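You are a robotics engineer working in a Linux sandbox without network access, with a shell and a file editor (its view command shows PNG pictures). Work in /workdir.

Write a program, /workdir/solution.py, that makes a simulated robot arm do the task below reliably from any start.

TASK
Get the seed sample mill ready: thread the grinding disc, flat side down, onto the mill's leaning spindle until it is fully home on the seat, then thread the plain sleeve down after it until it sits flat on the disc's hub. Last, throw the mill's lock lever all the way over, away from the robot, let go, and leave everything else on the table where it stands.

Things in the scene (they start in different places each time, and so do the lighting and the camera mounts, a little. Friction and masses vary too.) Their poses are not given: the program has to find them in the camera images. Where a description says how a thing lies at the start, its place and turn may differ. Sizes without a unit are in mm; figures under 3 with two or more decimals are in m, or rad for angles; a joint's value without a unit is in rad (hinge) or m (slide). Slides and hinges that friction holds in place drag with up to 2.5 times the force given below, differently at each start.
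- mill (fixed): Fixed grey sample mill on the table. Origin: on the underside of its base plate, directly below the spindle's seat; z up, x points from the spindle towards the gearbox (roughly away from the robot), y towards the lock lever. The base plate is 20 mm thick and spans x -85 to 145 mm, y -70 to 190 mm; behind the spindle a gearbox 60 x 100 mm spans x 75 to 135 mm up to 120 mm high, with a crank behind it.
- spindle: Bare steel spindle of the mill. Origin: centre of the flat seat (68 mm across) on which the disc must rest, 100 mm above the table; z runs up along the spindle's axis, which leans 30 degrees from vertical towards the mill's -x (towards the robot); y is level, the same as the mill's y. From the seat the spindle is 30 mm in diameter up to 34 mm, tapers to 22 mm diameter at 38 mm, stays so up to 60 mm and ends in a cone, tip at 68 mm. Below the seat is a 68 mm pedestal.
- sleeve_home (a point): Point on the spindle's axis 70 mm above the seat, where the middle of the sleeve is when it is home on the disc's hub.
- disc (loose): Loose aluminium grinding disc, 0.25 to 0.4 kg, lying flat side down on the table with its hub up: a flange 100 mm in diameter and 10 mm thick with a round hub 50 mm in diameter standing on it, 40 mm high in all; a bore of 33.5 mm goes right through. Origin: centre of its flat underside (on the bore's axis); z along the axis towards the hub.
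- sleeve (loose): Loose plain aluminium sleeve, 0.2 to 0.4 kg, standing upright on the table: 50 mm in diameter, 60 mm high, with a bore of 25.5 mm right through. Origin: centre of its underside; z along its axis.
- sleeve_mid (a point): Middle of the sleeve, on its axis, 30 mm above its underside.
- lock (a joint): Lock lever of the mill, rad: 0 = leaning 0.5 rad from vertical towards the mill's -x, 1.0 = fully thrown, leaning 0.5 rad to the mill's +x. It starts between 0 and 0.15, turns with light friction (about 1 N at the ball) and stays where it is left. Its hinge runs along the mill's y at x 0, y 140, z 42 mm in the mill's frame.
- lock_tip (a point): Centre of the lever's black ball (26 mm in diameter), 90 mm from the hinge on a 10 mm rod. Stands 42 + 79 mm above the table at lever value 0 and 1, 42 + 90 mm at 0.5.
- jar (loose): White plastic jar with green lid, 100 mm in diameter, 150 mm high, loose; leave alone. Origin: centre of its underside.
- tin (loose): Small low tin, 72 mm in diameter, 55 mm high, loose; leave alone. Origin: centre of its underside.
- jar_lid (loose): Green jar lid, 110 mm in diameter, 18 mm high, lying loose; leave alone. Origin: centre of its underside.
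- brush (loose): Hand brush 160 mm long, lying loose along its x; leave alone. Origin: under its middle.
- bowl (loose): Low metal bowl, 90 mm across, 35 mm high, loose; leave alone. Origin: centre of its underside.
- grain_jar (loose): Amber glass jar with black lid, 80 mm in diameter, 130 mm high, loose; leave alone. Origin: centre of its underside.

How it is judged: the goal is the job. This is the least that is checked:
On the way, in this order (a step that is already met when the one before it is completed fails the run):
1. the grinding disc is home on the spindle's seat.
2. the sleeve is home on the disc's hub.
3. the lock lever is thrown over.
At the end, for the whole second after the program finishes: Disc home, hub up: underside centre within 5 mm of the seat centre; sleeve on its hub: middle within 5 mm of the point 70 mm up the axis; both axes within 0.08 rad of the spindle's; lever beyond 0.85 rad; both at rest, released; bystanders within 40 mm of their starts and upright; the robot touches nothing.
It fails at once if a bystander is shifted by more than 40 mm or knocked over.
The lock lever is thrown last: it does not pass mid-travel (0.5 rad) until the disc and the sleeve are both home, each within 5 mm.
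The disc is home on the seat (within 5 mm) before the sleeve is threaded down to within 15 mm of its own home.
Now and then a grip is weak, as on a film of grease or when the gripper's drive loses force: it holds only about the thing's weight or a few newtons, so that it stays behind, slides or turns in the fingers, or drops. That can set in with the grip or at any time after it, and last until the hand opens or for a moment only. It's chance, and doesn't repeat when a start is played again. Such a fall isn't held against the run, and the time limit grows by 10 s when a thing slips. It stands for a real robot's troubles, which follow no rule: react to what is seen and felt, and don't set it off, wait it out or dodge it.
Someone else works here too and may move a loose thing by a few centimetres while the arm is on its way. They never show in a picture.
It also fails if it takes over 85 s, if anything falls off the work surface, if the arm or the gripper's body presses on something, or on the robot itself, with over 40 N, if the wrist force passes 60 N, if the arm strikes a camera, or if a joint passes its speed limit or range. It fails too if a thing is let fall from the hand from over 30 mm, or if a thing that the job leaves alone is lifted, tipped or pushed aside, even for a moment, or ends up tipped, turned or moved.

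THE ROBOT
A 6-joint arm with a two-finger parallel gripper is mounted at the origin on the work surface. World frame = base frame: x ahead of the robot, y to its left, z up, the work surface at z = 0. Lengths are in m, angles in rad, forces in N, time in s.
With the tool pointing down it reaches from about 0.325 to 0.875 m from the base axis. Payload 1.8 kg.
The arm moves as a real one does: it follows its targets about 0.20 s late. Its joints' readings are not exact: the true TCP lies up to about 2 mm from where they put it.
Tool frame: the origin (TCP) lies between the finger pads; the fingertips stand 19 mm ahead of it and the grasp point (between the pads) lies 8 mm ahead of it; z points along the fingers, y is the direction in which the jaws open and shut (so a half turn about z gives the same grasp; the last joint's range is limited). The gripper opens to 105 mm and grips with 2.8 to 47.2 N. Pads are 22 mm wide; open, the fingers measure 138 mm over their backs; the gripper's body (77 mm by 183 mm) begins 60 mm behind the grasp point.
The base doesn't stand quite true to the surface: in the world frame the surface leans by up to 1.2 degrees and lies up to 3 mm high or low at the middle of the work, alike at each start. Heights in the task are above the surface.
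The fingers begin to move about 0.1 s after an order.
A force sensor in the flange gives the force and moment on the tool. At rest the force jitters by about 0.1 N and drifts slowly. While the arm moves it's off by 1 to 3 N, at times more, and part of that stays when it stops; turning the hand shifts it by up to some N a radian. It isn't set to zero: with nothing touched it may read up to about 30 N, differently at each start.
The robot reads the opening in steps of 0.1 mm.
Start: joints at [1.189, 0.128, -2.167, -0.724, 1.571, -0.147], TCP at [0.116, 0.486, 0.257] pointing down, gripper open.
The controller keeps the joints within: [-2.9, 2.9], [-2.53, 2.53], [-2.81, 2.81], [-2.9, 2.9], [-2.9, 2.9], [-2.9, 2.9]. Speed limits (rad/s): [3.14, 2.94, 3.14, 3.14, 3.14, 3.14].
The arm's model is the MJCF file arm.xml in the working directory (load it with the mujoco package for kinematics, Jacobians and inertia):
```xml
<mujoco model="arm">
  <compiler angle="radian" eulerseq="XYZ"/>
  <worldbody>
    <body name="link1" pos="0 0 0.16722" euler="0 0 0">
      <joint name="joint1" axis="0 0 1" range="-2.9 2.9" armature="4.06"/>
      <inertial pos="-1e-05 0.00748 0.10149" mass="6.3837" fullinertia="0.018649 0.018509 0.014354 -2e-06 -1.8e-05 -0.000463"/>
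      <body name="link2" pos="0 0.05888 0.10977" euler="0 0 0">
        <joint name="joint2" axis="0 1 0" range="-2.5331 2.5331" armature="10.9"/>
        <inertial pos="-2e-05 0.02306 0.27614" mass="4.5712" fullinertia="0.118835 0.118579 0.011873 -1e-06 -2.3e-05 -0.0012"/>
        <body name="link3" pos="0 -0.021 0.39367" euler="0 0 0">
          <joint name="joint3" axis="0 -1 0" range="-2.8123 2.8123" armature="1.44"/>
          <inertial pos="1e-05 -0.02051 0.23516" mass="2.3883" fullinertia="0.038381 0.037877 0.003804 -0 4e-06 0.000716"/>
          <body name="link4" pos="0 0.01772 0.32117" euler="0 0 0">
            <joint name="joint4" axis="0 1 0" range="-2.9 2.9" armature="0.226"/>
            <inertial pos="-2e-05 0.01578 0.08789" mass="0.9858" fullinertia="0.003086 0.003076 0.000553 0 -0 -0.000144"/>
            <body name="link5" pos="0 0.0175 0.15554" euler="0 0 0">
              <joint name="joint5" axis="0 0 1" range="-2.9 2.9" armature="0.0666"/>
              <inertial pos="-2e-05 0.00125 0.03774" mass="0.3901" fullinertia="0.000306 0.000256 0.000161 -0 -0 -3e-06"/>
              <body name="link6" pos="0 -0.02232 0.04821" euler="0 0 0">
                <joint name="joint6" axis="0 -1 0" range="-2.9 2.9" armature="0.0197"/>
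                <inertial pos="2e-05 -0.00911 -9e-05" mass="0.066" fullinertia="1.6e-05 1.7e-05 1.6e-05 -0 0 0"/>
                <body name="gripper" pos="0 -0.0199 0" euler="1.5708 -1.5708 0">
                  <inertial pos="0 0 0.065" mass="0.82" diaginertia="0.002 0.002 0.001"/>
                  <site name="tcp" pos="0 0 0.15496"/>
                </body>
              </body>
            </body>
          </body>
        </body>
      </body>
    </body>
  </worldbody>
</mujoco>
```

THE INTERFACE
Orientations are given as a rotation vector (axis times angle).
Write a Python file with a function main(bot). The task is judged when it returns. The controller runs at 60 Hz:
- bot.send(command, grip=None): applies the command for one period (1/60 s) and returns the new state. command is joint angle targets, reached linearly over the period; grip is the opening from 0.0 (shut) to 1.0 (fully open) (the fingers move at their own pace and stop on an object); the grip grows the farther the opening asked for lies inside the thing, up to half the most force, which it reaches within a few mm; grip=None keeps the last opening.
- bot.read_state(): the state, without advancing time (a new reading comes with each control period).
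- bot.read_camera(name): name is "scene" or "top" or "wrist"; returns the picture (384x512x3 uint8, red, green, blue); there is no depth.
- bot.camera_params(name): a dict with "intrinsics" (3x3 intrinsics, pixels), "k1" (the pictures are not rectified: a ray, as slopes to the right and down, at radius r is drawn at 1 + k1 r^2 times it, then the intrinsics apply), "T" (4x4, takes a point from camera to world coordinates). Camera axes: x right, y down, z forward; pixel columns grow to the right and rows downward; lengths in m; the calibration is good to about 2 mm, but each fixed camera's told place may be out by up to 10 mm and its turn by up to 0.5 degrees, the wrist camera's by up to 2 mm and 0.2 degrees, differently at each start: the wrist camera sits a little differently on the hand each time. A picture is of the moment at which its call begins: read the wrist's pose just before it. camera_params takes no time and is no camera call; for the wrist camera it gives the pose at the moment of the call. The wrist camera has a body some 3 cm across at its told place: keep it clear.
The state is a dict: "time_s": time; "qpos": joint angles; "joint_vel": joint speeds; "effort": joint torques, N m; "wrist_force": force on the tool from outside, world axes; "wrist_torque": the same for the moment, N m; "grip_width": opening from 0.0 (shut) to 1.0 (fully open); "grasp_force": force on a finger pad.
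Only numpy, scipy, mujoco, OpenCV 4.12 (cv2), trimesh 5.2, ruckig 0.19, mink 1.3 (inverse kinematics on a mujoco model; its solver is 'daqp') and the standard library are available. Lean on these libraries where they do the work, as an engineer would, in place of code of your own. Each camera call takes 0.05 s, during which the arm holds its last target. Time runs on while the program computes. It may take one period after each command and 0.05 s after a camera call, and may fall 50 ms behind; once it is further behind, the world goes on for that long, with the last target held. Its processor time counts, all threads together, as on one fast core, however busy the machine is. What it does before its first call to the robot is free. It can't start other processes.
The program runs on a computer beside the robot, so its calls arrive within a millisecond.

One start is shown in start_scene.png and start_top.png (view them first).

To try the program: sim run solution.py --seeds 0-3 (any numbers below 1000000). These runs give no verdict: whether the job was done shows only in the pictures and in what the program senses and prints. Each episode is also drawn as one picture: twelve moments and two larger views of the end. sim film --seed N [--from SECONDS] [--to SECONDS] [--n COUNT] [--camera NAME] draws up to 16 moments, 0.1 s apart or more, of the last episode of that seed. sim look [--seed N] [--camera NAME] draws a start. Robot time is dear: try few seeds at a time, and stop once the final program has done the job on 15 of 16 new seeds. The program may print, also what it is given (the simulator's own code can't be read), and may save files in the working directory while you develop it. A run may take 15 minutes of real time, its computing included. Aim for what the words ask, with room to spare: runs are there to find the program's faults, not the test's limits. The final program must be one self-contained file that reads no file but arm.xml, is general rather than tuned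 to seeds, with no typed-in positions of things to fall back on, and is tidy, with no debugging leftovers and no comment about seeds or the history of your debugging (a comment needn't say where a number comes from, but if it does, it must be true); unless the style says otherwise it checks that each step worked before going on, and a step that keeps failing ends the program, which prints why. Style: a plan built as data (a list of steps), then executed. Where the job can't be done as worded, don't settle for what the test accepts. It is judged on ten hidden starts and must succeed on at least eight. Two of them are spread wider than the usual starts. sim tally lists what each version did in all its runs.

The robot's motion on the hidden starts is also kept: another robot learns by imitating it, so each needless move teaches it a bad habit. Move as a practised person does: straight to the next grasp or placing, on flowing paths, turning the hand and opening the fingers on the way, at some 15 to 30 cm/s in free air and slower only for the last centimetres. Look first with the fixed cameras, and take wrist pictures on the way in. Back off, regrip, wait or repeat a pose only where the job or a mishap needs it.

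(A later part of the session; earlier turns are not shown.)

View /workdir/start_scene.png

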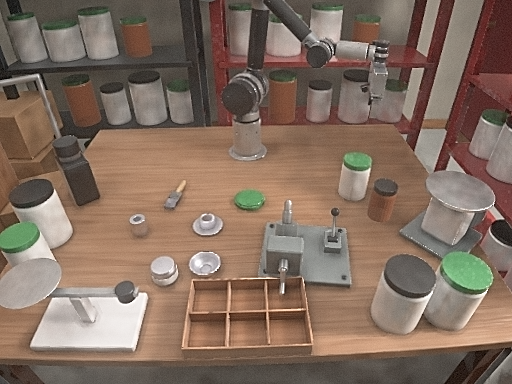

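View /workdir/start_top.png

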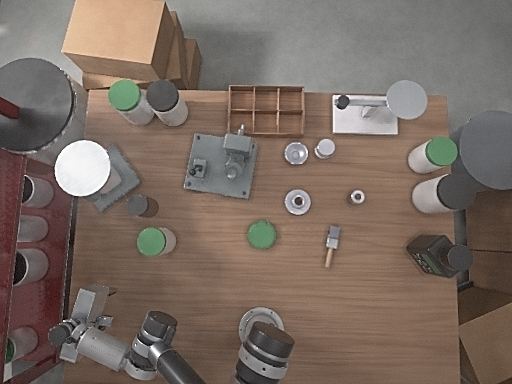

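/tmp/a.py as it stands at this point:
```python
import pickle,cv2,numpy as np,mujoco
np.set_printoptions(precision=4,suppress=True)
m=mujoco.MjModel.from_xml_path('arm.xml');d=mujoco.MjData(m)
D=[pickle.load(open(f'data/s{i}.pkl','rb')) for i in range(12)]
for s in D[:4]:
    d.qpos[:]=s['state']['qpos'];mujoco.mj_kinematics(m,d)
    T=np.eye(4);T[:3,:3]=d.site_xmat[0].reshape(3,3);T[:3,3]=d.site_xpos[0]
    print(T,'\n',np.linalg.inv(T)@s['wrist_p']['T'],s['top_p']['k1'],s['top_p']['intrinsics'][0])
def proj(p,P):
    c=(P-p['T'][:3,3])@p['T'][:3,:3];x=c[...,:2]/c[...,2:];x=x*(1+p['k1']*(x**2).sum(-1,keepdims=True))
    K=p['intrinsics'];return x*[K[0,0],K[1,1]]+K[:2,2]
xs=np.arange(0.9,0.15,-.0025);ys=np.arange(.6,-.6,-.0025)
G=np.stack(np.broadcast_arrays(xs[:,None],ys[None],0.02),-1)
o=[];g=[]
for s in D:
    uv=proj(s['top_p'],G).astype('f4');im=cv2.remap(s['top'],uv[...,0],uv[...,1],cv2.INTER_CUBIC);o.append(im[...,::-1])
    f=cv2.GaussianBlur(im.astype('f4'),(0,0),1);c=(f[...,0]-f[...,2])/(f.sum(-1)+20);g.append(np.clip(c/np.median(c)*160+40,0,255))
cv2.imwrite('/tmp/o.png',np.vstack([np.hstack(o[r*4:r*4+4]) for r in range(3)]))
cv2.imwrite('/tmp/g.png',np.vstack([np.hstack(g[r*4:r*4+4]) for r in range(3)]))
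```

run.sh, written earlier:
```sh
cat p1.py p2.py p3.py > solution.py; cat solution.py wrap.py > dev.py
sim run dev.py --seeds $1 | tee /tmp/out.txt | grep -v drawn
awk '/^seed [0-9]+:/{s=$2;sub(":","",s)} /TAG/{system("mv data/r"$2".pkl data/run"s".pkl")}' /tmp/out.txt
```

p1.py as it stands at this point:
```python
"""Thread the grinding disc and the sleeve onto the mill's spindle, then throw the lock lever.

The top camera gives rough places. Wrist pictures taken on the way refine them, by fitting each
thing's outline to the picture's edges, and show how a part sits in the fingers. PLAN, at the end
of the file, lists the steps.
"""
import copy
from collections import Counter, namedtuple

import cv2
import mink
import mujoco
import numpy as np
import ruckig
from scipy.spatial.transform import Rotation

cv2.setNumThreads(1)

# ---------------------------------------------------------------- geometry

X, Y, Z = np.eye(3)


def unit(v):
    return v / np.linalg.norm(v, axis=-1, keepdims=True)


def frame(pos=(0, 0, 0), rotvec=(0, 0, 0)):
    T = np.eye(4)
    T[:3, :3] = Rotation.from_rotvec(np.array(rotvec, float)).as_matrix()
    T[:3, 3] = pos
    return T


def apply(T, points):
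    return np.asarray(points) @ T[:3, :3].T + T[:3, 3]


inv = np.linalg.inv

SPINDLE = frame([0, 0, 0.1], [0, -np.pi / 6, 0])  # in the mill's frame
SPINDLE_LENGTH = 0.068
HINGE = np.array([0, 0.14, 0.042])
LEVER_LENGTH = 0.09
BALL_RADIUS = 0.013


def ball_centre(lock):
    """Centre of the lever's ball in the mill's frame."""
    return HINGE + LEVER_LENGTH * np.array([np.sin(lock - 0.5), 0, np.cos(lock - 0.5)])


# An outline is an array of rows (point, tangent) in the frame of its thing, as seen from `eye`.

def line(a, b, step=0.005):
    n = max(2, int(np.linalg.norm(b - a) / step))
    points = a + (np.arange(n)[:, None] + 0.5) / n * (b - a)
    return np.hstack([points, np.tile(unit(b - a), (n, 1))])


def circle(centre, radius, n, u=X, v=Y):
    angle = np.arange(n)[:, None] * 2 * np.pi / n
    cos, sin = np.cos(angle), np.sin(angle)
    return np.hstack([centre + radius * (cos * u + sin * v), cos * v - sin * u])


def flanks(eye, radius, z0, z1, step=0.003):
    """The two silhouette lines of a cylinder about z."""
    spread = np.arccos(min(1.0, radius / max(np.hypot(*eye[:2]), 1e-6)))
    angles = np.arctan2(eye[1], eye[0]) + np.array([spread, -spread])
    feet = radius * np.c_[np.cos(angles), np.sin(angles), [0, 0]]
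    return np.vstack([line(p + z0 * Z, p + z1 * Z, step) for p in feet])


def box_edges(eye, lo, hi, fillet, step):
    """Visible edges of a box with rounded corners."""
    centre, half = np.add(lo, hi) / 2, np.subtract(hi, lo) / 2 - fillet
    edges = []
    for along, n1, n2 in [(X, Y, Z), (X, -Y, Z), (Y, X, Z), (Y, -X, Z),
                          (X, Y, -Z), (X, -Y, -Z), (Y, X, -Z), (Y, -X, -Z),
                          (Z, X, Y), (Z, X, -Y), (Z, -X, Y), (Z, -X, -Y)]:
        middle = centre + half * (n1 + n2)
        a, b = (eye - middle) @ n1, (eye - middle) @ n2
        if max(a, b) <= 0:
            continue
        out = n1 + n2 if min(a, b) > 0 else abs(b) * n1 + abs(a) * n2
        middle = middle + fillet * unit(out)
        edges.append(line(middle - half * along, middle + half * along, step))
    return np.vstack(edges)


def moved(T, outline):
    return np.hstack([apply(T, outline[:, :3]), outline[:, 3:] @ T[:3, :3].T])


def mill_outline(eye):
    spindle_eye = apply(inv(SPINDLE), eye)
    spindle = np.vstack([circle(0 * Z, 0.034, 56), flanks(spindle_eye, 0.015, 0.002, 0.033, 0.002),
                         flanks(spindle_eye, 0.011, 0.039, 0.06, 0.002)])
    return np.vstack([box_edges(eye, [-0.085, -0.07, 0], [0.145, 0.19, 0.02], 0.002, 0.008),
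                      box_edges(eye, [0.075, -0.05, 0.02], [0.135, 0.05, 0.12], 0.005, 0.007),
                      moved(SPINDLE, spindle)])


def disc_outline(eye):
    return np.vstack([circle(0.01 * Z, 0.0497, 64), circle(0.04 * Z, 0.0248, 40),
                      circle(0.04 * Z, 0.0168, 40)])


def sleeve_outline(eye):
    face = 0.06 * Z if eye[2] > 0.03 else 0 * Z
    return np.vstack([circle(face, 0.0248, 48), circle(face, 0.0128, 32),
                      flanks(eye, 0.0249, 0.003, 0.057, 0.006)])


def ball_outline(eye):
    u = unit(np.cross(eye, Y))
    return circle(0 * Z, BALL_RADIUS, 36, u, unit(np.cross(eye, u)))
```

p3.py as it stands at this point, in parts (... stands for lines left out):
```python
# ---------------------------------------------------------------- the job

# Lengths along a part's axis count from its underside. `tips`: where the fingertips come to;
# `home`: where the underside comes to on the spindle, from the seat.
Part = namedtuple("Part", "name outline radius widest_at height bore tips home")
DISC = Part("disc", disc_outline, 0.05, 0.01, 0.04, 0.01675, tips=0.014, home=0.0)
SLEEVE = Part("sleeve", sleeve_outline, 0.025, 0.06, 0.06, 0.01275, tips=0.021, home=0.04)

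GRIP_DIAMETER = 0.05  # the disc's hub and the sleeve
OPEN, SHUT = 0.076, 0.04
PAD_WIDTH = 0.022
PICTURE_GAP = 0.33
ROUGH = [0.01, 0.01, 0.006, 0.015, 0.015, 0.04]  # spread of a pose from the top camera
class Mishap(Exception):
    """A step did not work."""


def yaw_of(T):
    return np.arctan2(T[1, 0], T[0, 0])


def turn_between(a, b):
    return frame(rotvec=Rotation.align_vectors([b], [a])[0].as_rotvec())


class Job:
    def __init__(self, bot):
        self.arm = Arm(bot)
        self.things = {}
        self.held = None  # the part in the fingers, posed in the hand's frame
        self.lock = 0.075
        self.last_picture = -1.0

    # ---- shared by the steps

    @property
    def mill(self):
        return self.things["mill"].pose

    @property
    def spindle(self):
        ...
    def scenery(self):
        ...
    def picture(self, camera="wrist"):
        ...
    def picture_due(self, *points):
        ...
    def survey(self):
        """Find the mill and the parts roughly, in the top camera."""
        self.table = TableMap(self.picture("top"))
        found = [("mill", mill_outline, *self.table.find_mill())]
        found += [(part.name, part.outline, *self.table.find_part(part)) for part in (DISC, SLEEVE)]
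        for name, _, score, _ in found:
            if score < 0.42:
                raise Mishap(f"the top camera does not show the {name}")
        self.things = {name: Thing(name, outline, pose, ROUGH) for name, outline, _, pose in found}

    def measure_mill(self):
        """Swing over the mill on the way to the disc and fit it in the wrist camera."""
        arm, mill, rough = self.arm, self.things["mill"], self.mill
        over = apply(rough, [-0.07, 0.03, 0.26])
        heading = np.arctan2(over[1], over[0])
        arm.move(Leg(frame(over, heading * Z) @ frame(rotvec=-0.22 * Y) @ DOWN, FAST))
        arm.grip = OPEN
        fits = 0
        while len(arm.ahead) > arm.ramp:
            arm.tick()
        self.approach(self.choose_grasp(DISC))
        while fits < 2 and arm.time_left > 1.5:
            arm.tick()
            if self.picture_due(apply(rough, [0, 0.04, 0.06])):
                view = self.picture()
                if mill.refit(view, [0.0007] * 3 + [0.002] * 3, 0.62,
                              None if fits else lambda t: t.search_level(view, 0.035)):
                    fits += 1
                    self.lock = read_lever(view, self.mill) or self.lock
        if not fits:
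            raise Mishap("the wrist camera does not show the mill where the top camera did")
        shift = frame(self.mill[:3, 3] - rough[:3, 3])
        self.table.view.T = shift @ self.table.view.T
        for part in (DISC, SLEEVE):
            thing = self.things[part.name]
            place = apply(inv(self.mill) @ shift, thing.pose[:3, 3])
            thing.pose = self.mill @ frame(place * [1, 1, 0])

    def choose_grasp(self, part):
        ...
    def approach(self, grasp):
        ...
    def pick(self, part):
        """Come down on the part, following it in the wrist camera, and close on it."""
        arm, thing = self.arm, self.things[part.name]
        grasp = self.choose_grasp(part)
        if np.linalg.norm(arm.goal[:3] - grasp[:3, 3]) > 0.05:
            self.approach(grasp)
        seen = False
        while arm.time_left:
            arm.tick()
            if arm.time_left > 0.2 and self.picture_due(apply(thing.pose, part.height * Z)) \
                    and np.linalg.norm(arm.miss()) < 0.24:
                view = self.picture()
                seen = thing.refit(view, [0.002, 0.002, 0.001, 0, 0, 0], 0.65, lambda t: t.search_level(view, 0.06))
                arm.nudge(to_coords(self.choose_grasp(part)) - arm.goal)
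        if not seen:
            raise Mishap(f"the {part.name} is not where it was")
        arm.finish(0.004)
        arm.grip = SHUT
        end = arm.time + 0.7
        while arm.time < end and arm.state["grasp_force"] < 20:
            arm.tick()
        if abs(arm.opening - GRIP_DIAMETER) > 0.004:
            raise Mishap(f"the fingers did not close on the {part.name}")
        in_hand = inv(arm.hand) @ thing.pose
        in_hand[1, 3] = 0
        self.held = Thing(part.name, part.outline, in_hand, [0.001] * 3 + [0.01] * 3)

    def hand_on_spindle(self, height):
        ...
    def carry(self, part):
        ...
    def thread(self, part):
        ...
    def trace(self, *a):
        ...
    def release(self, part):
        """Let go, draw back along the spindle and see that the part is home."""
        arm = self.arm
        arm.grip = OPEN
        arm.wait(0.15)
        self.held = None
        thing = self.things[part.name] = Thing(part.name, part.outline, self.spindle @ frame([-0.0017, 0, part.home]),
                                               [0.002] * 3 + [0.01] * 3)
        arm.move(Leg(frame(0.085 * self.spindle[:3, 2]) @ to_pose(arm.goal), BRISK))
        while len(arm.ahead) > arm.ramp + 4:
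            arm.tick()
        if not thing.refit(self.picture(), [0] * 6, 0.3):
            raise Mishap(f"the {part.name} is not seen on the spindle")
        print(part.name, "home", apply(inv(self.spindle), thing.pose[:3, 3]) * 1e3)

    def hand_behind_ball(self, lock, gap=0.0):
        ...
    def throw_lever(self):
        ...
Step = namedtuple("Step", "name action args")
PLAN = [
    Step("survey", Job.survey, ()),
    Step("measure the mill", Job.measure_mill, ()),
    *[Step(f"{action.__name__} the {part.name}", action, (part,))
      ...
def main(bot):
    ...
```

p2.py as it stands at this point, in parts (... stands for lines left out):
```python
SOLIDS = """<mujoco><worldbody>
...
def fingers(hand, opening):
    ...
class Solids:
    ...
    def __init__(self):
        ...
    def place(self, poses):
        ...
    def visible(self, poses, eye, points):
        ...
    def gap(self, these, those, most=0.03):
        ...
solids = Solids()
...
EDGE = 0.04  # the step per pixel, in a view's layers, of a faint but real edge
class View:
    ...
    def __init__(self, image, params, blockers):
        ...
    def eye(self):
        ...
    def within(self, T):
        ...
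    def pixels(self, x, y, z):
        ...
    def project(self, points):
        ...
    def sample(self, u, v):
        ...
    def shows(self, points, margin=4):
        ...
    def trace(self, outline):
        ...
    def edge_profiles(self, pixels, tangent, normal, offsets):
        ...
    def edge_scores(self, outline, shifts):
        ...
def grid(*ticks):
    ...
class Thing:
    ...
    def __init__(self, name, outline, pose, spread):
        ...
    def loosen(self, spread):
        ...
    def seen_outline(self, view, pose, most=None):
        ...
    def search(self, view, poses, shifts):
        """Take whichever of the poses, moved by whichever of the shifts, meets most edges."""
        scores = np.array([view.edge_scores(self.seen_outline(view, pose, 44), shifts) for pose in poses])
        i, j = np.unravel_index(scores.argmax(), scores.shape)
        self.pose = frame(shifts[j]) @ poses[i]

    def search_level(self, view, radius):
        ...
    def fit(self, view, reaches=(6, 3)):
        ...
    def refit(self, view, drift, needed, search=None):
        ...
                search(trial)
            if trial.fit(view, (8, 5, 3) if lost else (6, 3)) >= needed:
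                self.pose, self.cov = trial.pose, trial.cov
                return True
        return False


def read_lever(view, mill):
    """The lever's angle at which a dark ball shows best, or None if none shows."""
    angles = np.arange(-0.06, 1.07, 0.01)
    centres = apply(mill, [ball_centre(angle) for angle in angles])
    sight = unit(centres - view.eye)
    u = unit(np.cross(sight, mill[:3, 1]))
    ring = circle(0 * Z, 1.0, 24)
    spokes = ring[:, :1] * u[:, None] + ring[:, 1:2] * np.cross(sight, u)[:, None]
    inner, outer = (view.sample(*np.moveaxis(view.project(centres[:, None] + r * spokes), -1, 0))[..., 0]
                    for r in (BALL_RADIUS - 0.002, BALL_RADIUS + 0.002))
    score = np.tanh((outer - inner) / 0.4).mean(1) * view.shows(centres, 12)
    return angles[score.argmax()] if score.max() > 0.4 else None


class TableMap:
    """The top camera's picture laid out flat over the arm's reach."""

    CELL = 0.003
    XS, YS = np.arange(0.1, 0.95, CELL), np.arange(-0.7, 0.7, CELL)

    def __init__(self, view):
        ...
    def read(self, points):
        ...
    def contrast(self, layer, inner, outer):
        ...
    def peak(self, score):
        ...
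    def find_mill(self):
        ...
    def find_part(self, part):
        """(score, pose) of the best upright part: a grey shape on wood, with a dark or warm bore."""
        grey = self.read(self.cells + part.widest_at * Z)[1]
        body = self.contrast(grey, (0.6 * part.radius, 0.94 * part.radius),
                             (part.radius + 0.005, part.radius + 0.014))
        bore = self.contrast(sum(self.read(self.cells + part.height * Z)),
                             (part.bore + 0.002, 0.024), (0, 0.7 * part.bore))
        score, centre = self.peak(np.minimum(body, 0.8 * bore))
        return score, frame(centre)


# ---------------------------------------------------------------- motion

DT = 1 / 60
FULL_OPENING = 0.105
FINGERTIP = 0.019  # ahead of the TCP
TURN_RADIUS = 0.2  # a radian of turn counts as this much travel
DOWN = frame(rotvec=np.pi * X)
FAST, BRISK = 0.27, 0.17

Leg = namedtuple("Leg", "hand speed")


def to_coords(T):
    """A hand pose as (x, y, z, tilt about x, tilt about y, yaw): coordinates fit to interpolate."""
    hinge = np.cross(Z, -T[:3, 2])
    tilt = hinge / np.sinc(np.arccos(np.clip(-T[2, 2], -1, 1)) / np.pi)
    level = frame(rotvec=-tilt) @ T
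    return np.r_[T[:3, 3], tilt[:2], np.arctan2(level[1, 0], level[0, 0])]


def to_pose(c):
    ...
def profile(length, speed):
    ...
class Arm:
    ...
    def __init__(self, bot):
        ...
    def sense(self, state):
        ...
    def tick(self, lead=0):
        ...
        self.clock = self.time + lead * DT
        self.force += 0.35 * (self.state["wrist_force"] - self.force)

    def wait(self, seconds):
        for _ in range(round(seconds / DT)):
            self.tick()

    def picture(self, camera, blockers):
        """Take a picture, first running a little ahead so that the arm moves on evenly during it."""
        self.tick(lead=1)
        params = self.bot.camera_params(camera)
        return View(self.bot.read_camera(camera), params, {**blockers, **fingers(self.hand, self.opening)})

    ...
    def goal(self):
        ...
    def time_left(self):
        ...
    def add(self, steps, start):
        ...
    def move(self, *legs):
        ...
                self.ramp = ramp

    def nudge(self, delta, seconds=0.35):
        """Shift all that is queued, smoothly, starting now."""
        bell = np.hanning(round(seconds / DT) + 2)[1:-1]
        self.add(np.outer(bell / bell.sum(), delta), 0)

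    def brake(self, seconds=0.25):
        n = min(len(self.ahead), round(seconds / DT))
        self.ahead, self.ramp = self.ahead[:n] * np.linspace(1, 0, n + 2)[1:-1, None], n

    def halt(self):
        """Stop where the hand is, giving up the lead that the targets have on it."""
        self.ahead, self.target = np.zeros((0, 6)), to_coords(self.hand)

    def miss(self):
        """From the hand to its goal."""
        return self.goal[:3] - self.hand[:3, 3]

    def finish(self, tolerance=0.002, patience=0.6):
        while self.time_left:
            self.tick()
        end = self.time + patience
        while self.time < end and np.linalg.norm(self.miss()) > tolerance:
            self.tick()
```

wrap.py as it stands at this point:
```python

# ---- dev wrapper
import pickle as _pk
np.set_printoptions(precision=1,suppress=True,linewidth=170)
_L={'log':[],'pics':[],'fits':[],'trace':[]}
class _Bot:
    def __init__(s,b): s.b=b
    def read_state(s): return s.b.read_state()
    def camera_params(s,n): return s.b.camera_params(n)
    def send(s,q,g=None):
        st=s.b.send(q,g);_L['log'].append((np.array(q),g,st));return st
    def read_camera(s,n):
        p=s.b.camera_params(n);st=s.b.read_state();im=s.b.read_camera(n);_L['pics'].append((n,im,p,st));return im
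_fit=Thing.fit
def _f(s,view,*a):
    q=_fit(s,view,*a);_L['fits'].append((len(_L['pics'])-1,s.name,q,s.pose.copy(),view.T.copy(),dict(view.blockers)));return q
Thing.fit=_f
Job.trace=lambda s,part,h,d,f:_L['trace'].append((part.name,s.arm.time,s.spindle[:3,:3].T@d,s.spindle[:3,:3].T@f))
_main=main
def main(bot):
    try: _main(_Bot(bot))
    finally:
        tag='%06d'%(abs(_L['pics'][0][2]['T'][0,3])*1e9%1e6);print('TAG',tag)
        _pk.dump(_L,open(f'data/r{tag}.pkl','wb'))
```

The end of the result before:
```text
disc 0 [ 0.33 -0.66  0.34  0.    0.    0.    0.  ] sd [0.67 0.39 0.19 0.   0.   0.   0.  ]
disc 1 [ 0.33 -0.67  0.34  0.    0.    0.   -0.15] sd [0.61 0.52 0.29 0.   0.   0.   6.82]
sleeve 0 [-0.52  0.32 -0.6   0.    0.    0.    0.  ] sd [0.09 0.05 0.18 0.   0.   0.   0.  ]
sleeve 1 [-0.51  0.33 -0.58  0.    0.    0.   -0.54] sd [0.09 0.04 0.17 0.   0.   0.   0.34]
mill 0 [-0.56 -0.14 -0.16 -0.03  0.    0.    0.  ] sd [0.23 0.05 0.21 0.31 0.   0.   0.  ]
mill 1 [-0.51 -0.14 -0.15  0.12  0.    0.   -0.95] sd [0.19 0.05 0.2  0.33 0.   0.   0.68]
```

```bash
cd /workdir; python - <<'E'
s=open('p1.py').read()
s=s.replace('''def mill_outline(eye):''','''# The radii below are those of the rims as they show: up to 0.8 mm off the nominal sizes.

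def mill_outline(eye):''')
s=s.replace('0.034, 56), flanks(spindle_eye, 0.015,','0.0335, 56), flanks(spindle_eye, 0.0149,').replace('flanks(spindle_eye, 0.011,','flanks(spindle_eye, 0.0109,')
a=s.index('def disc_outline')
s=s[:a]+'''def disc_outline(eye):
    return np.vstack([circle(0.01 * Z, 0.0498, 64), circle(0.04 * Z, 0.0242, 40), circle(0.04 * Z, 0.017, 40)])


def sleeve_outline(eye):
    near, far = (0.06 * Z, 0 * Z) if eye[2] > 0.03 else (0 * Z, 0.06 * Z)
    face = [circle(near, 0.0243, 48), circle(near, 0.0131, 32)]
    if np.hypot(*eye[:2]) < abs(eye[2] - 0.03):
        return np.vstack(face + [flanks(eye, 0.0244, 0.003, 0.057, 0.007)])
    return np.vstack(face + [circle(far, 0.0243, 48), flanks(eye, 0.0244, 0.003, 0.057)])


'''
s=s.replace('''def apply(T''','''def turn_between(a, b):
    """The least turn that takes the unit vector a to b."""
    hinge = np.cross(a, b)
    return frame(rotvec=hinge / np.sinc(np.arccos(np.clip(a @ b, -0.999, 1)) / np.pi))


def angle_between(a, b):
    return np.arccos(np.clip(a @ b, -1, 1))


def yaw_of(T):
    return np.arctan2(T[1, 0], T[0, 0])


def apply(T''')
open('p1.py','w').write(s)

s=open('p2.py').read()
a=s.index('    def refit');b=s.index('def read_lever')
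s=s[:a]+'''    def refit(self, view, drift, search=None):
        """Update the pose from a view, searching if it is not plainly there. A poor match changes nothing."""
        self.loosen(drift)
        best = copy.copy(self)
        quality = best.fit(view)
        if search and quality < SURE_MATCH:
            trial = copy.copy(self)
            search(trial)
            quality, best = max((quality, best), (trial.fit(view, (8, 5, 3)), trial), key=lambda t: t[0])
        if quality >= FAIR_MATCH:
            self.pose, self.cov = best.pose, best.cov
        return quality >= FAIR_MATCH


'''+s[b:]
s=s.replace('''real edge
''','''real edge
FAIR_MATCH, SURE_MATCH = 0.55, 0.75  # shares of an outline that lie on edges
''')
s=s.replace('''        self.pose = frame(shifts[j]) @ poses[i]
''','''        self.pose = frame(shifts[j]) @ poses[i]
        return scores[i, j]
''')
s=s.replace('''    """The top camera's picture laid out flat over the arm's reach."""''','''    """A fixed camera's picture laid out flat over the arm's reach."""''')
s=s.replace('''        return score, frame(centre)
''','''        return score, frame(centre)


class Clutter:
    """How far each place is from things that stand on the table: low ones, and ones as tall as the palm."""

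    def __init__(self, top, scene, parts):
        low = top.read(top.cells + 0.03 * Z)[1] > 0.5
        tall = (top.read(top.cells + 0.12 * Z)[1] > 0.5) & (scene.read(top.cells + 0.12 * Z)[1] > 0.5)
        for centre, radius in parts:
            away = np.linalg.norm(top.cells - centre, axis=-1) > radius + 0.015
            low, tall = low & away, tall & away
        self.low, self.tall = (cv2.distanceTransform(np.uint8(~mask), cv2.DIST_L2, 3) * top.CELL
                               for mask in (low, tall))
        self.corner = top.cells[0, 0].copy()

    def gap(self, field, points):
        i, j = np.clip(np.round((points - self.corner)[:, :2] / TableMap.CELL).astype(int),
                       0, np.array(field.shape) - 1).T
        return field[i, j].min()
''')
s=s.replace('''    hinge = np.cross(Z, -T[:3, 2])
    tilt = hinge / np.sinc(np.arccos(np.clip(-T[2, 2], -1, 1)) / np.pi)
    level = frame(rotvec=-tilt) @ T
    return np.r_[T[:3, 3], tilt[:2], np.arctan2(level[1, 0], level[0, 0])]''','''    tilt = turn_between(Z, -T[:3, 2])
    return np.r_[T[:3, 3], Rotation.from_matrix(tilt[:3, :3]).as_rotvec()[:2], yaw_of(tilt.T @ T)]''')
s=s.replace('''    def picture(self, camera, blockers):''','''    def picture(self, camera):''').replace('{**blockers, **fingers(self.hand, self.opening)}','fingers(self.hand, self.opening)')
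s=s.replace('''    def brake(self''','''    def aim(self, hand):
        self.nudge(to_coords(hand) - self.goal)

    def brake(self''')
s=s.replace('''    def miss(self):
        """From the hand to its goal."""
        return self.goal[:3] - self.hand[:3, 3]
''','''    @property
    def distance_left(self):
        return np.linalg.norm(self.goal[:3] - self.hand[:3, 3])
''').replace('np.linalg.norm(self.miss())','self.distance_left')
open('p2.py','w').write(s)
E
cat > p3.py <<'E'
# ---------------------------------------------------------------- the job

# Lengths along a part's axis count from its underside. `tips`: where the fingertips come to;
# `home`: where the underside comes to on the spindle, from the seat.
Part = namedtuple("Part", "name outline radius widest_at height bore tips home")
DISC = Part("disc", disc_outline, 0.05, 0.01, 0.04, 0.01675, tips=0.014, home=0.0)
SLEEVE = Part("sleeve", sleeve_outline, 0.025, 0.06, 0.06, 0.01275, tips=0.022, home=0.04)

GRIP_DIAMETER = 0.05  # of the disc's hub and of the sleeve
OPEN, GRIP, SHUT = 0.076, 0.04, 0.004
FIRM = 15.0  # N on a pad
PAD_WIDTH = 0.022
BORE_PLAY = 0.0017  # radial: a part that is let go sinks by this towards the spindle's low side
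ENTRY = SPINDLE_LENGTH + 0.026  # height above the seat at which a part is lined up
PICTURE_GAP = 0.33
ROUGH = [0.01, 0.01, 0.006, 0.015, 0.015, 0.04]  # spread of a pose from the top camera
ADRIFT = [0.01, 0.01, 0.015, 0.15, 0.15, 0.15]  # spread of the first guess at a fallen part
FINGER_PRINT = grid([-0.011, 0.011], [-0.054, -0.04, 0.04, 0.054], [0.0])
PALM_PRINT = grid([-0.038, 0, 0.038], [-0.092, -0.06, 0.06, 0.092], [-0.06])


class Mishap(Exception):
    """A step did not work; trying it again may do."""


class MillUnseen(Mishap):
    """The wrist camera has not measured the mill."""


class Lost(Mishap):
    """The part is neither in the fingers nor where it should be."""


class Slipping(Mishap):
    """The part is still in the fingers, but not firmly."""


class Jammed(Mishap):
    """The part has stopped short on the spindle."""


class Job:
    def __init__(self, bot):
        self.arm = Arm(bot)
        self.things = {}  # the mill and the parts, in the world
        self.held = None  # the part in the fingers, in the hand's frame
        self.gripped_as = None  # its pose there when the fingers closed
        self.clutter = None
        self.lock = 0.075
        self.last_picture = -1.0

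    # ---- looking

    @property
    def mill(self):
        return self.things["mill"].pose

    @property
    def spindle(self):
        return self.mill @ SPINDLE

    def scenery(self, without=None):
        poses = {name: thing.pose for name, thing in self.things.items()}
        if self.held:
            poses[self.held.name] = self.arm.hand @ self.held.pose
        poses["ball"] = self.mill @ frame(ball_centre(self.lock))
        poses.pop(without, None)
        return poses

    def picture(self):
        view = self.arm.picture("wrist")
        view.blockers.update(self.scenery())
        self.last_picture = self.arm.time
        return view

    def picture_due(self, point=None):
        """Whether it is time for another wrist picture, and it would show the point."""
        if self.arm.time - self.last_picture < PICTURE_GAP:
            return False
        if point is None:
            return True
        ray = apply(inv(self.arm.bot.camera_params("wrist")["T"]), point)
        return bool((abs(ray[:2]) < np.array([0.56, 0.42]) * ray[2]).all())

    def survey(self):
        """Find the mill and the parts roughly, and what stands around them, in the fixed cameras."""
        top, scene = (TableMap(self.arm.picture(camera)) for camera in ("top", "scene"))
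        found = [("mill", mill_outline, *top.find_mill())]
        found += [(part.name, part.outline, *top.find_part(part)) for part in (DISC, SLEEVE)]
        for name, _, score, _ in found:
            if score < 0.42:
                raise Mishap(f"the top camera does not show the {name}")
        self.things = {name: Thing(name, outline, pose, ROUGH) for name, outline, _, pose in found}
        self.clutter = Clutter(top, scene, [(self.things[p.name].pose[:3, 3], p.radius) for p in (DISC, SLEEVE)])

    def swing_over_mill(self):
        """Set out in an arc that takes the wrist camera over the mill."""
        over = apply(self.mill, [-0.06, 0.03, 0.26])
        heading = (np.arctan2(over[1], over[0]) + yaw_of(self.mill)) / 2
        self.arm.move(Leg(frame(over, heading * Z) @ frame(rotvec=-0.22 * Y) @ DOWN, FAST))

    def measure_mill(self):
        """Fit the mill in passing, and shift what the top camera saw by as much as it was off."""
        arm, mill, rough = self.arm, self.things["mill"], self.mill
        fits = 0
        while fits < 2 and arm.time_left > 1.0:
            arm.tick()
            if abs(apply(inv(rough), arm.hand[:3, 3])[1] - 0.02) < 0.11 and self.picture_due():
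                view = self.picture()
                if mill.refit(view, [0.0007] * 3 + [0.002] * 3, lambda t: t.search_level(view, 0.035)):
                    fits += 1
                    self.look_at_lever(view)
        if not fits:
            raise MillUnseen("the wrist camera does not show the mill where the top camera did")
        shift = self.mill[:3, 3] - rough[:3, 3]
        self.clutter.corner += shift
        for part in (DISC, SLEEVE):
            thing = self.things[part.name]
            thing.pose = self.mill @ frame(apply(inv(self.mill), thing.pose[:3, 3] + shift) * [1, 1, 0])

    def look_at_lever(self, view):
        angle = read_lever(view, self.mill)
        if angle is not None:
            self.lock = angle
        return angle is not None

    def follow_held(self, view):
        """Update how the part sits in the fingers; False if it cannot be made out."""
        view = view.within(self.arm.hand)

        def search(thing):
            turns = [frame(rotvec=a * Y) @ thing.pose for a in np.arange(-0.6, 0.61, 0.1)]
            thing.search(view, turns, grid(np.arange(-0.012, 0.013, 0.0013), [0.0], np.arange(-0.01, 0.03, 0.002)))
            thing.loosen([0.003, 0, 0.003, 0, 0.1, 0])

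        return self.held.refit(view, [0.001, 0.0004, 0.001, 0.003, 0.015, 0], search)

    def is_home(self, part, view):
        """Whether the view shows the part home on the spindle; if so, it is taken to be there."""
        home = self.spindle @ frame([-BORE_PLAY, 0, part.home])
        thing = Thing(part.name, part.outline, home, [0.0015, 0.0015, 0.003] + [0.015] * 3)
        ticks = np.arange(-0.003, 0.0035, 0.0005)
        if not thing.refit(view, [0] * 6, lambda t: t.search(view, [home], grid(ticks, ticks, [0.0]))):
            return False
        if np.linalg.norm(apply(inv(self.spindle), thing.pose[:3, 3]) - part.home * Z) > 0.0048:
            return False
        self.things[part.name] = thing
        return True

    # ---- picking up

    def grasps(self, part, heading):
        """Hand poses for gripping the part, those nearest the heading first."""
        pose = self.things[part.name].pose
        axis = pose[:3, 2]
        if part is SLEEVE and abs(axis[2]) < 0.75:
            # Lying: lean towards either end, so that the hand need not lie flat to thread it.
            ends = [(apply(pose, 0.03 * Z), np.arctan2(a[1], a[0])) for a in (axis, -axis)]
            return sorted((frame(middle, yaw * Z) @ frame(rotvec=-0.5 * Y) @ DOWN @ frame(-0.006 * Z)
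                           for middle, yaw in ends if np.cos(yaw - heading) > -0.5),
                          key=lambda T: -np.cos(yaw_of(T) - heading))
        if angle_between(axis, self.mill[:3, 2]) < 0.06:
            axis = self.mill[:3, 2]
        base = frame(apply(pose, (part.tips + FINGERTIP) * Z)) @ turn_between(Z, axis)
        return [base @ frame(rotvec=(heading + 0.15 * k) * Z) @ DOWN for k in sorted(range(-11, 12), key=abs)]

    def choose_grasp(self, part, heading):
        """The grasp nearest the heading that leaves the open hand room, or else the roomiest."""
        others, tried = self.scenery(without=part.name), []
        for hand in self.grasps(part, heading):
            solid = solids.gap({**fingers(hand, OPEN), "palm": hand}, others)
            low = self.clutter.gap(self.clutter.low, apply(hand, FINGER_PRINT)) if part is SLEEVE else 1.0
            tall = self.clutter.gap(self.clutter.tall, apply(hand, PALM_PRINT))
            lack = 4 * max(0, 0.012 - solid) + max(0, 0.015 - low) + 0.3 * max(0, 0.012 - tall)
            tried.append((lack + 0.001 * len(tried) ** 0.5, solid, hand))
            if not lack:
                break
        _, solid, hand = min(tried, key=lambda t: t[0])
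        if solid < 0.001:
            raise Lost(f"there is no room for the hand where the {part.name} lies")
        return hand

    def descend(self, grasp, height):
        """Queue the way to a grasp: to `height` before it, higher if the mill is in the way, then in."""
        start, hover = to_pose(self.arm.goal), grasp @ frame(-height * Z)
        mill = {name: pose for name, pose in self.scenery().items() if name in ("mill", "ball")}
        if self.way_is_blocked(start, hover, lambda T: {**fingers(T, OPEN), "palm": T}, mill):
            top = max(start[2, 3], 0.23)
            self.arm.move(*(Leg(frame(max(0, top - T[2, 3]) * Z) @ T, FAST) for T in (start, hover)))
        self.arm.move(Leg(hover, FAST), Leg(grasp @ frame(-0.015 * Z), BRISK), Leg(grasp, 0.08))

    @staticmethod
    def way_is_blocked(start, end, bodies, obstacles):
        poses = map(to_pose, np.linspace(to_coords(start), to_coords(end), 10)[1:])
        return any(solids.gap(bodies(T), obstacles) < 0.008 for T in poses)

    def reach_for(self, part):
        place = self.things[part.name].pose[:3, 3]
        self.arm.grip = OPEN
        self.descend(self.choose_grasp(part, (np.arctan2(place[1], place[0]) + yaw_of(self.mill)) / 2),
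                     min(0.11, max(0.05, self.arm.goal[2] - place[2] - part.tips - FINGERTIP)))

    def close_in(self, part):
        """Follow the part in the wrist camera while the hand comes down on it."""
        arm, thing = self.arm, self.things[part.name]
        misses, tare = 2, arm.force.copy()
        while arm.time_left:
            arm.tick()
            if arm.distance_left > 0.06:
                tare = arm.force.copy()
            elif (tare - arm.force) @ arm.hand[:3, 2] > 12:
                arm.halt()
                raise Lost(f"the fingers struck something on the way to the {part.name}")
            if arm.time_left > 0.1 and arm.distance_left < 0.24 and self.picture_due(apply(thing.pose, 0.04 * Z)):
                view = self.picture()
                if thing.refit(view, [0.002, 0.002, 0.001, 0, 0, 0], lambda t: t.search_level(view, 0.06)):
                    misses = 0
                    self.correct_grasp(part)
                else:
                    misses += 1
            if misses >= 2 and arm.distance_left < 0.08:
                arm.brake()
                raise Lost(f"the {part.name} is not where it was")

    def correct_grasp(self, part):
        arm = self.arm
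        grasp = self.choose_grasp(part, arm.goal[5])
        if np.linalg.norm(grasp[:3, 3] - arm.goal[:3]) > 0.008 and arm.time_left < 1.0:
            arm.brake(0.15)
            depth = apply(inv(grasp), arm.goal[:3])[2]
            arm.move(Leg(to_pose(arm.goal) @ frame(min(0, -0.06 - depth) * Z), BRISK))
            self.descend(grasp, 0.06)
        else:
            arm.aim(grasp)

    def grip(self, part):
        arm, thing = self.arm, self.things[part.name]
        arm.finish(0.005)
        arm.grip = GRIP
        end = arm.time + 0.6
        while arm.time < end and arm.state["grasp_force"] < FIRM:
            arm.tick()
        if abs(arm.opening - GRIP_DIAMETER) > 0.005:
            raise Lost(f"the fingers did not close on the {part.name}")
        if arm.state["grasp_force"] < FIRM:
            arm.grip = OPEN
            arm.wait(0.35)
            raise Mishap(f"the grip on the {part.name} is weak")
        pose = inv(arm.hand) @ thing.pose
        if pose[2, 2] > 0:
            pose = pose @ frame(part.height * Z) @ DOWN
        pose[1, 3] = 0
        self.held, self.gripped_as = Thing(part.name, part.outline, pose, [0.001] * 3 + [0.01] * 3), pose

    # ---- threading

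    def hand_placing(self, underside):
        """The hand pose that brings the held part's underside and axis to those of the given frame."""
        origin, axis = self.held.pose[:3, 3], self.held.pose[:3, 2]
        return underside @ DOWN @ turn_between(axis, -Z) @ frame(-origin)

    def hand_on_spindle(self, height):
        return self.hand_placing(self.spindle @ frame(height * Z))

    def has_dropped(self):
        return self.arm.opening < GRIP_DIAMETER - 0.006

    def queue_carry(self, part):
        """Lift the part and bring it in from the side, to just above the spindle's tip."""
        arm, start = self.arm, to_pose(self.arm.goal)
        entry, axis = self.hand_on_spindle(ENTRY), self.spindle[:3, 2]
        back = start[:3, 3] - entry[:3, 3]
        aside = back - (back @ axis) * axis
        if np.linalg.norm(aside) < 0.025 and back @ axis > -ENTRY - 0.01:
            arm.move(Leg(frame(back @ axis * -axis) @ start, 0.1), Leg(entry, 0.1))
            return
        beside = frame(min(0.09, np.linalg.norm(aside)) * unit(aside) + 0.006 * axis) @ entry
        others = self.scenery(without=part.name)
        for lift in (0.1, 0.13, 0.16, 0.19):
            if not self.way_is_blocked(frame((lift - 0.02) * Z) @ start, beside,
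                                       lambda T: {part.name: T @ self.held.pose}, others):
                break
        arm.move(Leg(frame(lift * Z) @ start, FAST), Leg(beside, FAST), Leg(entry, BRISK))

    def carry(self, part):
        """Take the part to the spindle, watching the grip and taking aim on the way."""
        arm = self.arm
        self.queue_carry(part)
        firm_at, misses = arm.time, 0
        while arm.time_left > 0.1:
            arm.tick()
            if self.has_dropped():
                raise Lost(f"the {part.name} slipped out of the fingers")
            if arm.state["grasp_force"] > FIRM:
                firm_at = arm.time
            if arm.time_left > 0.15 and self.picture_due():
                view = self.picture()
                misses = 0 if self.follow_held(view) else misses + 1
                if arm.distance_left < 0.17 and arm.time_left < 1.2:
                    self.things["mill"].refit(view, [0.0005] * 3 + [0.001] * 3)
                    arm.aim(self.hand_on_spindle(ENTRY))
            middle = part.height * 0.7 * Z
            slid = np.linalg.norm(apply(self.held.pose, middle) - apply(self.gripped_as, middle))
            turned = angle_between(self.held.pose[:3, 2], self.gripped_as[:3, 2])
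            if turned > 0.15 or misses > 1 or \
                    arm.distance_left > 0.09 and (slid > 0.007 or arm.time - firm_at > 0.25):
                raise Slipping(f"the {part.name} is slipping in the fingers")

    def thread(self, part):
        """Slide the part down the spindle, giving way to side forces, until it is felt to sit."""
        arm, axis = self.arm, self.spindle[:3, 2]
        home = self.hand_on_spindle(part.home)[:3, 3]
        arm.move(Leg(self.hand_on_spindle(part.home + 0.005), 0.055),
                 Leg(self.hand_on_spindle(part.home - 0.005), 0.015))
        tare, end = arm.force.copy(), arm.time + arm.time_left + 0.3
        while arm.time < end and not self.has_dropped():
            arm.tick()
            short = (arm.hand[:3, 3] - home) @ axis
            if part.home + short > SPINDLE_LENGTH + 0.01:
                tare += 0.15 * (arm.force - tare)
            push = (arm.force - tare) @ axis
            side = arm.force - tare - push * axis
            self.trace(part, short, arm.hand[:3, 3] - home, arm.force - tare)
            arm.target[:3] += 0.001 * DT * side * (1 - 2.5 / max(2.5, np.linalg.norm(side)))
            if push > (4 if short < 0.005 else 12):
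                arm.halt()
                if short < 0.005:
                    return
                break
        arm.brake()
        arm.wait(0.3)
        if self.is_home(part, self.picture()):
            return
        if self.has_dropped():
            raise Lost(f"the {part.name} slipped out of the fingers at the spindle")
        raise Jammed(f"the {part.name} does not go home on the spindle")

    def trace(self, *a):
        pass

    def release(self, part):
        """Let go, draw back along the spindle and see that the part is home."""
        arm = self.arm
        arm.grip = OPEN
        arm.wait(0.12)
        self.held = None
        self.things[part.name].pose = self.spindle @ frame(part.home * Z)
        clear = max(SPINDLE_LENGTH - part.home, part.height) - part.tips + 0.03
        arm.move(Leg(frame(clear * self.spindle[:3, 2]) @ to_pose(arm.goal), BRISK))
        arm.wait(0.1)
        for _ in range(2):
            arm.wait(0.15)
            if self.is_home(part, self.picture()):
                return
        raise Lost(f"the {part.name} is not seen home on the spindle")

    # ---- the lever

    def hand_behind_ball(self, lock, gap=0.0):
        """The hand pose with the side of the shut fingers `gap` short of the lever's ball."""
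        offset = [-BALL_RADIUS - PAD_WIDTH / 2 - gap, 0, FINGERTIP - 0.007]
        return self.mill @ frame(ball_centre(lock) + offset) @ DOWN

    def throw_lever(self):
        """Push the ball over with the shut fingers until the lever's stop is felt, and lift away."""
        arm, forward = self.arm, self.mill[:3, 0]
        start, stop = self.hand_behind_ball(self.lock, 0.013), self.hand_behind_ball(1.0)
        arm.move(Leg(frame(0.045 * Z) @ start, FAST), Leg(start, 0.12))
        if self.lock < 0.4:
            arm.move(Leg(self.hand_behind_ball(0.5), 0.12))
        arm.move(Leg(self.hand_behind_ball(1.0, 0.005), 0.12), Leg(self.hand_behind_ball(1.0, -0.006), 0.015))
        tare = arm.force.copy()
        while arm.time_left:
            arm.tick()
            ahead, aside, down = apply(inv(stop), arm.hand[:3, 3])
            if abs(aside) < 0.1:
                arm.grip = SHUT
            if down < -0.025 or abs(aside) > 0.02:
                tare = arm.force.copy()
            elif (tare - arm.force) @ forward > (6 if ahead > -0.006 else 15) or (arm.force - tare)[2] > 15:
                arm.halt()
        arm.move(Leg(frame(0.06 * Z - 0.035 * forward) @ to_pose(arm.goal), BRISK))
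        arm.finish(0.01)
        if not self.look_at_lever(self.picture()) or self.lock < 0.94:
            raise Mishap("the lever is not seen fully thrown")

    # ---- remedies

    def stop(self):
        self.arm.brake(0.4)

    def back_off(self, part):
        """Draw a jammed part back off the spindle, and see again how it sits and where the mill is."""
        arm, axis = self.arm, self.spindle[:3, 2]
        rise = (self.hand_on_spindle(ENTRY)[:3, 3] - arm.goal[:3]) @ axis
        arm.move(Leg(frame(rise * axis) @ to_pose(arm.goal), 0.08))
        arm.finish()
        view = self.picture()
        self.follow_held(view)
        self.things["mill"].refit(view, [0.002] * 3 + [0.002] * 3)

    def set_down(self, part):
        """Put a slipping part back where it was taken from, and let go."""
        arm, thing = self.arm, self.things[part.name]
        arm.brake()
        heading = arm.goal[5]
        upright = angle_between(self.gripped_as[:3, 2], -Z) < 0.5
        spot = frame(self.taken_from(part), heading * Z)

        def placing(height):
            hand = self.hand_placing(spot) if upright else thing.pose @ inv(self.gripped_as)
            return frame(height * Z) @ hand

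        rise = (to_pose(arm.goal) @ self.held.pose)[2, 3] - spot[2, 3]
        arm.move(Leg(placing(min(rise, 0.1)), FAST), Leg(placing(0.012), BRISK), Leg(placing(-0.006), 0.03))
        tare = arm.force.copy()
        while arm.time_left:
            arm.tick()
            if self.has_dropped():
                raise Lost(f"the {part.name} slipped out of the fingers")
            if arm.distance_left > 0.05:
                tare = arm.force.copy()
            elif (arm.force - tare)[2] > 6:
                arm.halt()
            if arm.distance_left > 0.025 and self.picture_due() and self.follow_held(self.picture()):
                arm.aim(placing(-0.006))
        arm.grip = OPEN
        arm.wait(0.25)

    def taken_from(self, part):
        return self.things[part.name].pose[:3, 3]

    def find(self, part):
        """Open the hand and look for the part: straight below first, then from higher up."""
        arm = self.arm
        last = self.scenery()[part.name][:3, 3]
        self.held = None
        arm.brake()
        arm.grip = OPEN
        place = apply(inv(self.mill), last) * [1, 1, 0]
        heading = arm.goal[5]
        near = frame(max(0, 0.12 - arm.goal[2]) * Z) @ to_pose(arm.goal)
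        if last[2] > 0.07 and np.linalg.norm(place) < 0.08:
            near = frame(0.07 * self.spindle[:3, 2]) @ to_pose(arm.goal)
        high = frame(apply(self.mill, place + 0.3 * Z), heading * Z) @ DOWN
        for hand, radius in ((near, 0.06), (high, 0.2)):
            arm.move(Leg(hand, FAST))
            arm.finish(0.005)
            view = self.picture()
            view.blockers.pop(part.name)
            thing = self.spot(part, view, place, radius)
            if thing:
                self.things[part.name] = thing
                return
        raise Lost(f"the {part.name} cannot be found lying in a way that the hand can take it")

    def spot(self, part, view, place, radius):
        thing = Thing(part.name, part.outline, self.mill @ frame(place), ROUGH)
        thing.search_level(view, min(radius, 0.06))
        return thing if thing.fit(view, (8, 5, 3)) > 0.7 else None


# ---------------------------------------------------------------- the plan

Step = namedtuple("Step", "action part", defaults=[None])

PLAN = [
    Step(Job.survey),
    Step(Job.swing_over_mill),
    Step(Job.reach_for, DISC),
    Step(Job.measure_mill),
    Step(Job.close_in, DISC),
    Step(Job.grip, DISC),
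    Step(Job.carry, DISC),
    Step(Job.thread, DISC),
    Step(Job.release, DISC),
    Step(Job.reach_for, SLEEVE),
    Step(Job.close_in, SLEEVE),
    Step(Job.grip, SLEEVE),
    Step(Job.carry, SLEEVE),
    Step(Job.thread, SLEEVE),
    Step(Job.release, SLEEVE),
    Step(Job.throw_lever),
]

# After a mishap: what to do about it, and the action at which the plan is then taken up again.
REMEDIES = {
    MillUnseen: ([Job.stop], Job.swing_over_mill),
    Lost: ([Job.find, Job.reach_for], Job.close_in),
    Slipping: ([Job.set_down, Job.find, Job.reach_for], Job.close_in),
    Jammed: ([Job.back_off], Job.carry),
}
MOST_FAILURES = 4


def main(bot):
    job, todo, failures = Job(bot), list(PLAN), Counter()
    while todo:
        step = todo.pop(0)
        try:
            step.action(job, *([step.part] if step.part else []))
        except Mishap as mishap:
            print(f"{job.arm.time:.1f} s, {step.action.__name__}: {mishap}")
            failures[step] += 1
            if failures[step] >= MOST_FAILURES:
                job.arm.brake()
                job.arm.finish()
                print(f"Giving up: this step has failed {MOST_FAILURES} times.")
                return
            if type(mishap) in REMEDIES:
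                actions, resume = REMEDIES[type(mishap)]
                todo = [Step(action, step.part) for action in actions] + PLAN[PLAN.index(Step(resume, step.part)):]
            else:
                todo.insert(0, step)
    print(f"Done at {job.arm.time:.1f} s: disc and sleeve home, lever at {job.lock:.2f} rad.")
E
bash run.sh 1-3
```

```text
seed 1: ran (23.82 s, 0.28 s of it while the program computed)
  peaks (forces smoothed over 0.04 s; joint_speed as a share of its limit): {'wrist_N': 25.41, 'joint_speed': 0.57}
  printed:
    Done at 22.5 s: disc and sleeve home, lever at 0.98 rad.
    TAG 282691
seed 2: ran (24.19 s, 0.24 s of it while the program computed)
  peaks (forces smoothed over 0.04 s; joint_speed as a share of its limit): {'wrist_N': 20.62, 'joint_speed': 0.64}; upsets: ['disc was moved 19 mm at 4.2 s']
  printed:
    Done at 22.8 s: disc and sleeve home, lever at 1.00 rad.
    TAG 337776
seed 3: ran (25.2 s, 0.2 s of it while the program computed)
  peaks (forces smoothed over 0.04 s; joint_speed as a share of its limit): {'wrist_N': 25.39, 'joint_speed': 0.64}; upsets: ['disc was moved 25 mm at 3.7 s']
  printed:
    Done at 23.9 s: disc and sleeve home, lever at 1.01 rad.
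    TAG 901481
3 run
```

```bash
cd /workdir; python - <<'E'
s=open('p3.py').read()
a=s.index('    def spot(');b=s.index('# ---------------------------------------------------------------- the plan')
s=s[:a]+'''    def spot(self, part, view, place, radius):
        """The part within about `radius` of a place in the mill's frame, however it has come to rest."""
        ticks = np.arange(-0.05, 0.05, 0.005 * view.eye[2] / 0.8)
        slides = grid(ticks, ticks, [0.0]) @ self.mill[:3, :3].T
        span = np.arange(-radius + 0.05, radius, 0.1)
        tiles = [self.mill @ frame(p) for p in place + grid(span, span, [0.0])]
        tiles = [T for T in tiles if view.shows(T[:3, 3], -30)]
        plays = grid(*[np.arange(-0.008, 0.009, 0.001)] * 2, [0.0]) @ self.spindle[:3, :3].T
        on_spindle = [([self.spindle @ frame(h * Z)], plays) for h in np.arange(part.home, 0.07, 0.008)]
        others, best, best_quality = self.scenery(without=part.name), None, 0.0
        for rests, extra in ((upright_rests(), on_spindle), (fallen_rests(part), [])):
            guesses = []
            for poses, shifts in [([T @ rest], slides) for T in tiles for rest in rests] + extra:
                thing = Thing(part.name, part.outline, poses[0], ADRIFT)
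                guesses.append((thing.search(view, poses, shifts), thing))
            for _, thing in sorted(guesses, key=lambda g: -g[0])[:14]:
                quality = thing.fit(view, (6, 4, 3))
                if quality > best_quality and self.could_rest(part, thing.pose, others):
                    best, best_quality = thing, quality
            if best_quality > SURE_MATCH:
                break
        return best if best_quality > 0.65 else None

    def could_rest(self, part, pose, others):
        height = apply(inv(self.mill) @ pose, part.height / 2 * Z)[2]
        lateral = np.linalg.norm(apply(inv(self.spindle), pose[:3, 3])[:2])
        return height > 0.01 and (lateral < 0.012 or solids.gap({part.name: pose}, others) > -0.004)


def upright_rests():
    """Poses of a part standing on the table or on the mill's plate."""
    return [frame(), frame(0.02 * Z)]


def fallen_rests(part):
    """Poses of the disc propped up on something, or of the sleeve on its side."""
    if part is DISC:
        return [frame(0.05 * np.sin(tilt) * Z, turn * Z) @ frame(rotvec=tilt * Y)
                for tilt in (0.25, 0.55) for turn in np.arange(8) * np.pi / 4]
    return [frame(0.033 * Z, turn * Z) @ frame(-0.03 * X, np.pi / 2 * Y) for turn in np.arange(16) * np.pi / 16]


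'''+s[b:]
s=s.replace('(near, 0.06)','(near, 0.05)')
open('p3.py','w').write(s)
w=open('wrap.py').read()
w=w.replace("        st=s.b.send(q,g)","""        if _I['t'] is not None and _I['t']<s.b.read_state()['time_s']<_I['t']+_I['dur']: g=_I['g']
        st=s.b.send(q,g)""")
w=w.replace("_main=main","""_I={'t':None};_todo=list(INJECT);_qc=Job.queue_carry
def _q(s,part):
    _qc(s,part)
    if _todo and _todo[0][0]==part.name:
        n,left,g,dur=_todo.pop(0)
        if isinstance(left,tuple): left=left[0]+(left[1]-left[0])*(s.mill[0,3]*1e5%1)
        _I.update(t=s.arm.time+s.arm.time_left-left,g=g/105,dur=dur);print('inject',n,'left %.2f at %.1f'%(left,_I['t']))
Job.queue_carry=_q
_main=main""")
open('wrap.py','w').write(w)
r=open('run.sh').read().replace('cat solution.py wrap.py > dev.py','(cat solution.py; echo "INJECT=[$2]"; cat wrap.py) > dev.py')
open('run.sh','w').write(r)
E
bash run.sh 20-23 "('disc',(0.9,2.0),56,.25),('sleeve',(0.8,1.6),56,.25)"
```

```text
seed 20: ran (34.24 s, 0.19 s of it while the program computed)
  peaks (forces smoothed over 0.04 s; joint_speed as a share of its limit): {'wrist_N': 23.77, 'joint_speed': 0.56}; upsets: ['disc was moved 26 mm at 3.5 s']
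  printed:
    inject disc left 1.06 at 7.3
    7.5 s, carry: the disc is slipping in the fingers
    7.8 s, set_down: the disc slipped out of the fingers
    inject sleeve left 1.42 at 22.6
    21.1 s, carry: the sleeve slipped out of the fingers
    Done at 32.9 s: disc and sleeve home, lever at 1.01 rad.
    TAG 965255
seed 21: stopped at 31.84 s: joint 4 passed its speed limit (31.84 s, 1.03 s of it while the program computed)
  peaks (forces smoothed over 0.04 s; joint_speed as a share of its limit): {'wrist_N': 12.21, 'joint_speed': 1.11}
  printed:
    inject disc left 1.52 at 7.1
    7.4 s, carry: the disc is slipping in the fingers
    7.6 s, set_down: the disc slipped out of the fingers
    inject sleeve left 0.91 at 22.4
    22.7 s, carry: the sleeve is slipping in the fingers
    22.8 s, set_down: the sleeve slipped out of the fingers
    25.3 s, close_in: the sleeve is not where it was
    26.9 s, close_in: there is no room for the hand where the sleeve lies
    TAG 010400
seed 22: stopped at 78.48 s: the program stopped with an error, or used up its computing time (78.48 s, 0.51 s of it while the program computed)
  peaks (forces smoothed over 0.04 s; joint_speed as a share of its limit): {'wrist_N': 15.82, 'joint_speed': 0.62}
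  printed:
    Traceback (most recent call last):
      File "/workdir/dev.py", line 1152, in main
        _pk.dump(_L,open(f'data/r{tag}.pkl','wb'))
        ~~~~~~~~^^^^^^^^^^^^^^^^^^^^^^^^^^^^^^^^^^
    OSError: [Errno 27] File too large
    inject disc left 1.40 at 5.8
    6.2 s, carry: the disc is slipping in the fingers
    6.3 s, set_down: the disc slipped out of the fingers
    9.2 s, carry: the disc slipped out of the fingers
    inject sleeve left 1.44 at 21.1
    21.4 s, carry: the sleeve is slipping in the fingers
    21.6 s, set_down: the sleeve slipped out of the fingers
    25.6 s, grip: the fingers did not close on the sleeve
    31.0 s, grip: the fingers did not close on the sleeve
    67.9 s, grip: the fingers did not close on the sleeve
    69.7 s, close_in: the sleeve is not where it was
    77.9 s, grip: the fingers did not close on the sleeve
    Giving up: this step has failed 4 times.
    TAG 939180
seed 23: ran (25.57 s, 0.61 s of it while the program computed)
  peaks (forces smoothed over 0.04 s; joint_speed as a share of its limit): {'wrist_N': 12.67, 'joint_speed': 0.62}; upsets: ['disc was moved 27 mm at 3.1 s']
  printed:
    inject disc left 1.16 at 6.4
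    6.9 s, carry: the disc is slipping in the fingers
    6.9 s, set_down: the disc slipped out of the fingers
    inject sleeve left 1.14 at 19.9
    20.3 s, carry: the sleeve is slipping in the fingers
    20.4 s, set_down: the sleeve slipped out of the fingers
    20.7 s, reach_for: there is no room for the hand where the sleeve lies
    23.0 s, close_in: the sleeve is not where it was
    23.8 s, reach_for: there is no room for the hand where the sleeve lies
    23.9 s, reach_for: there is no room for the hand where the sleeve lies
    24.1 s, reach_for: there is no room for the hand where the sleeve lies
    Giving up: this step has failed 4 times.
    TAG 699204
4 run
```

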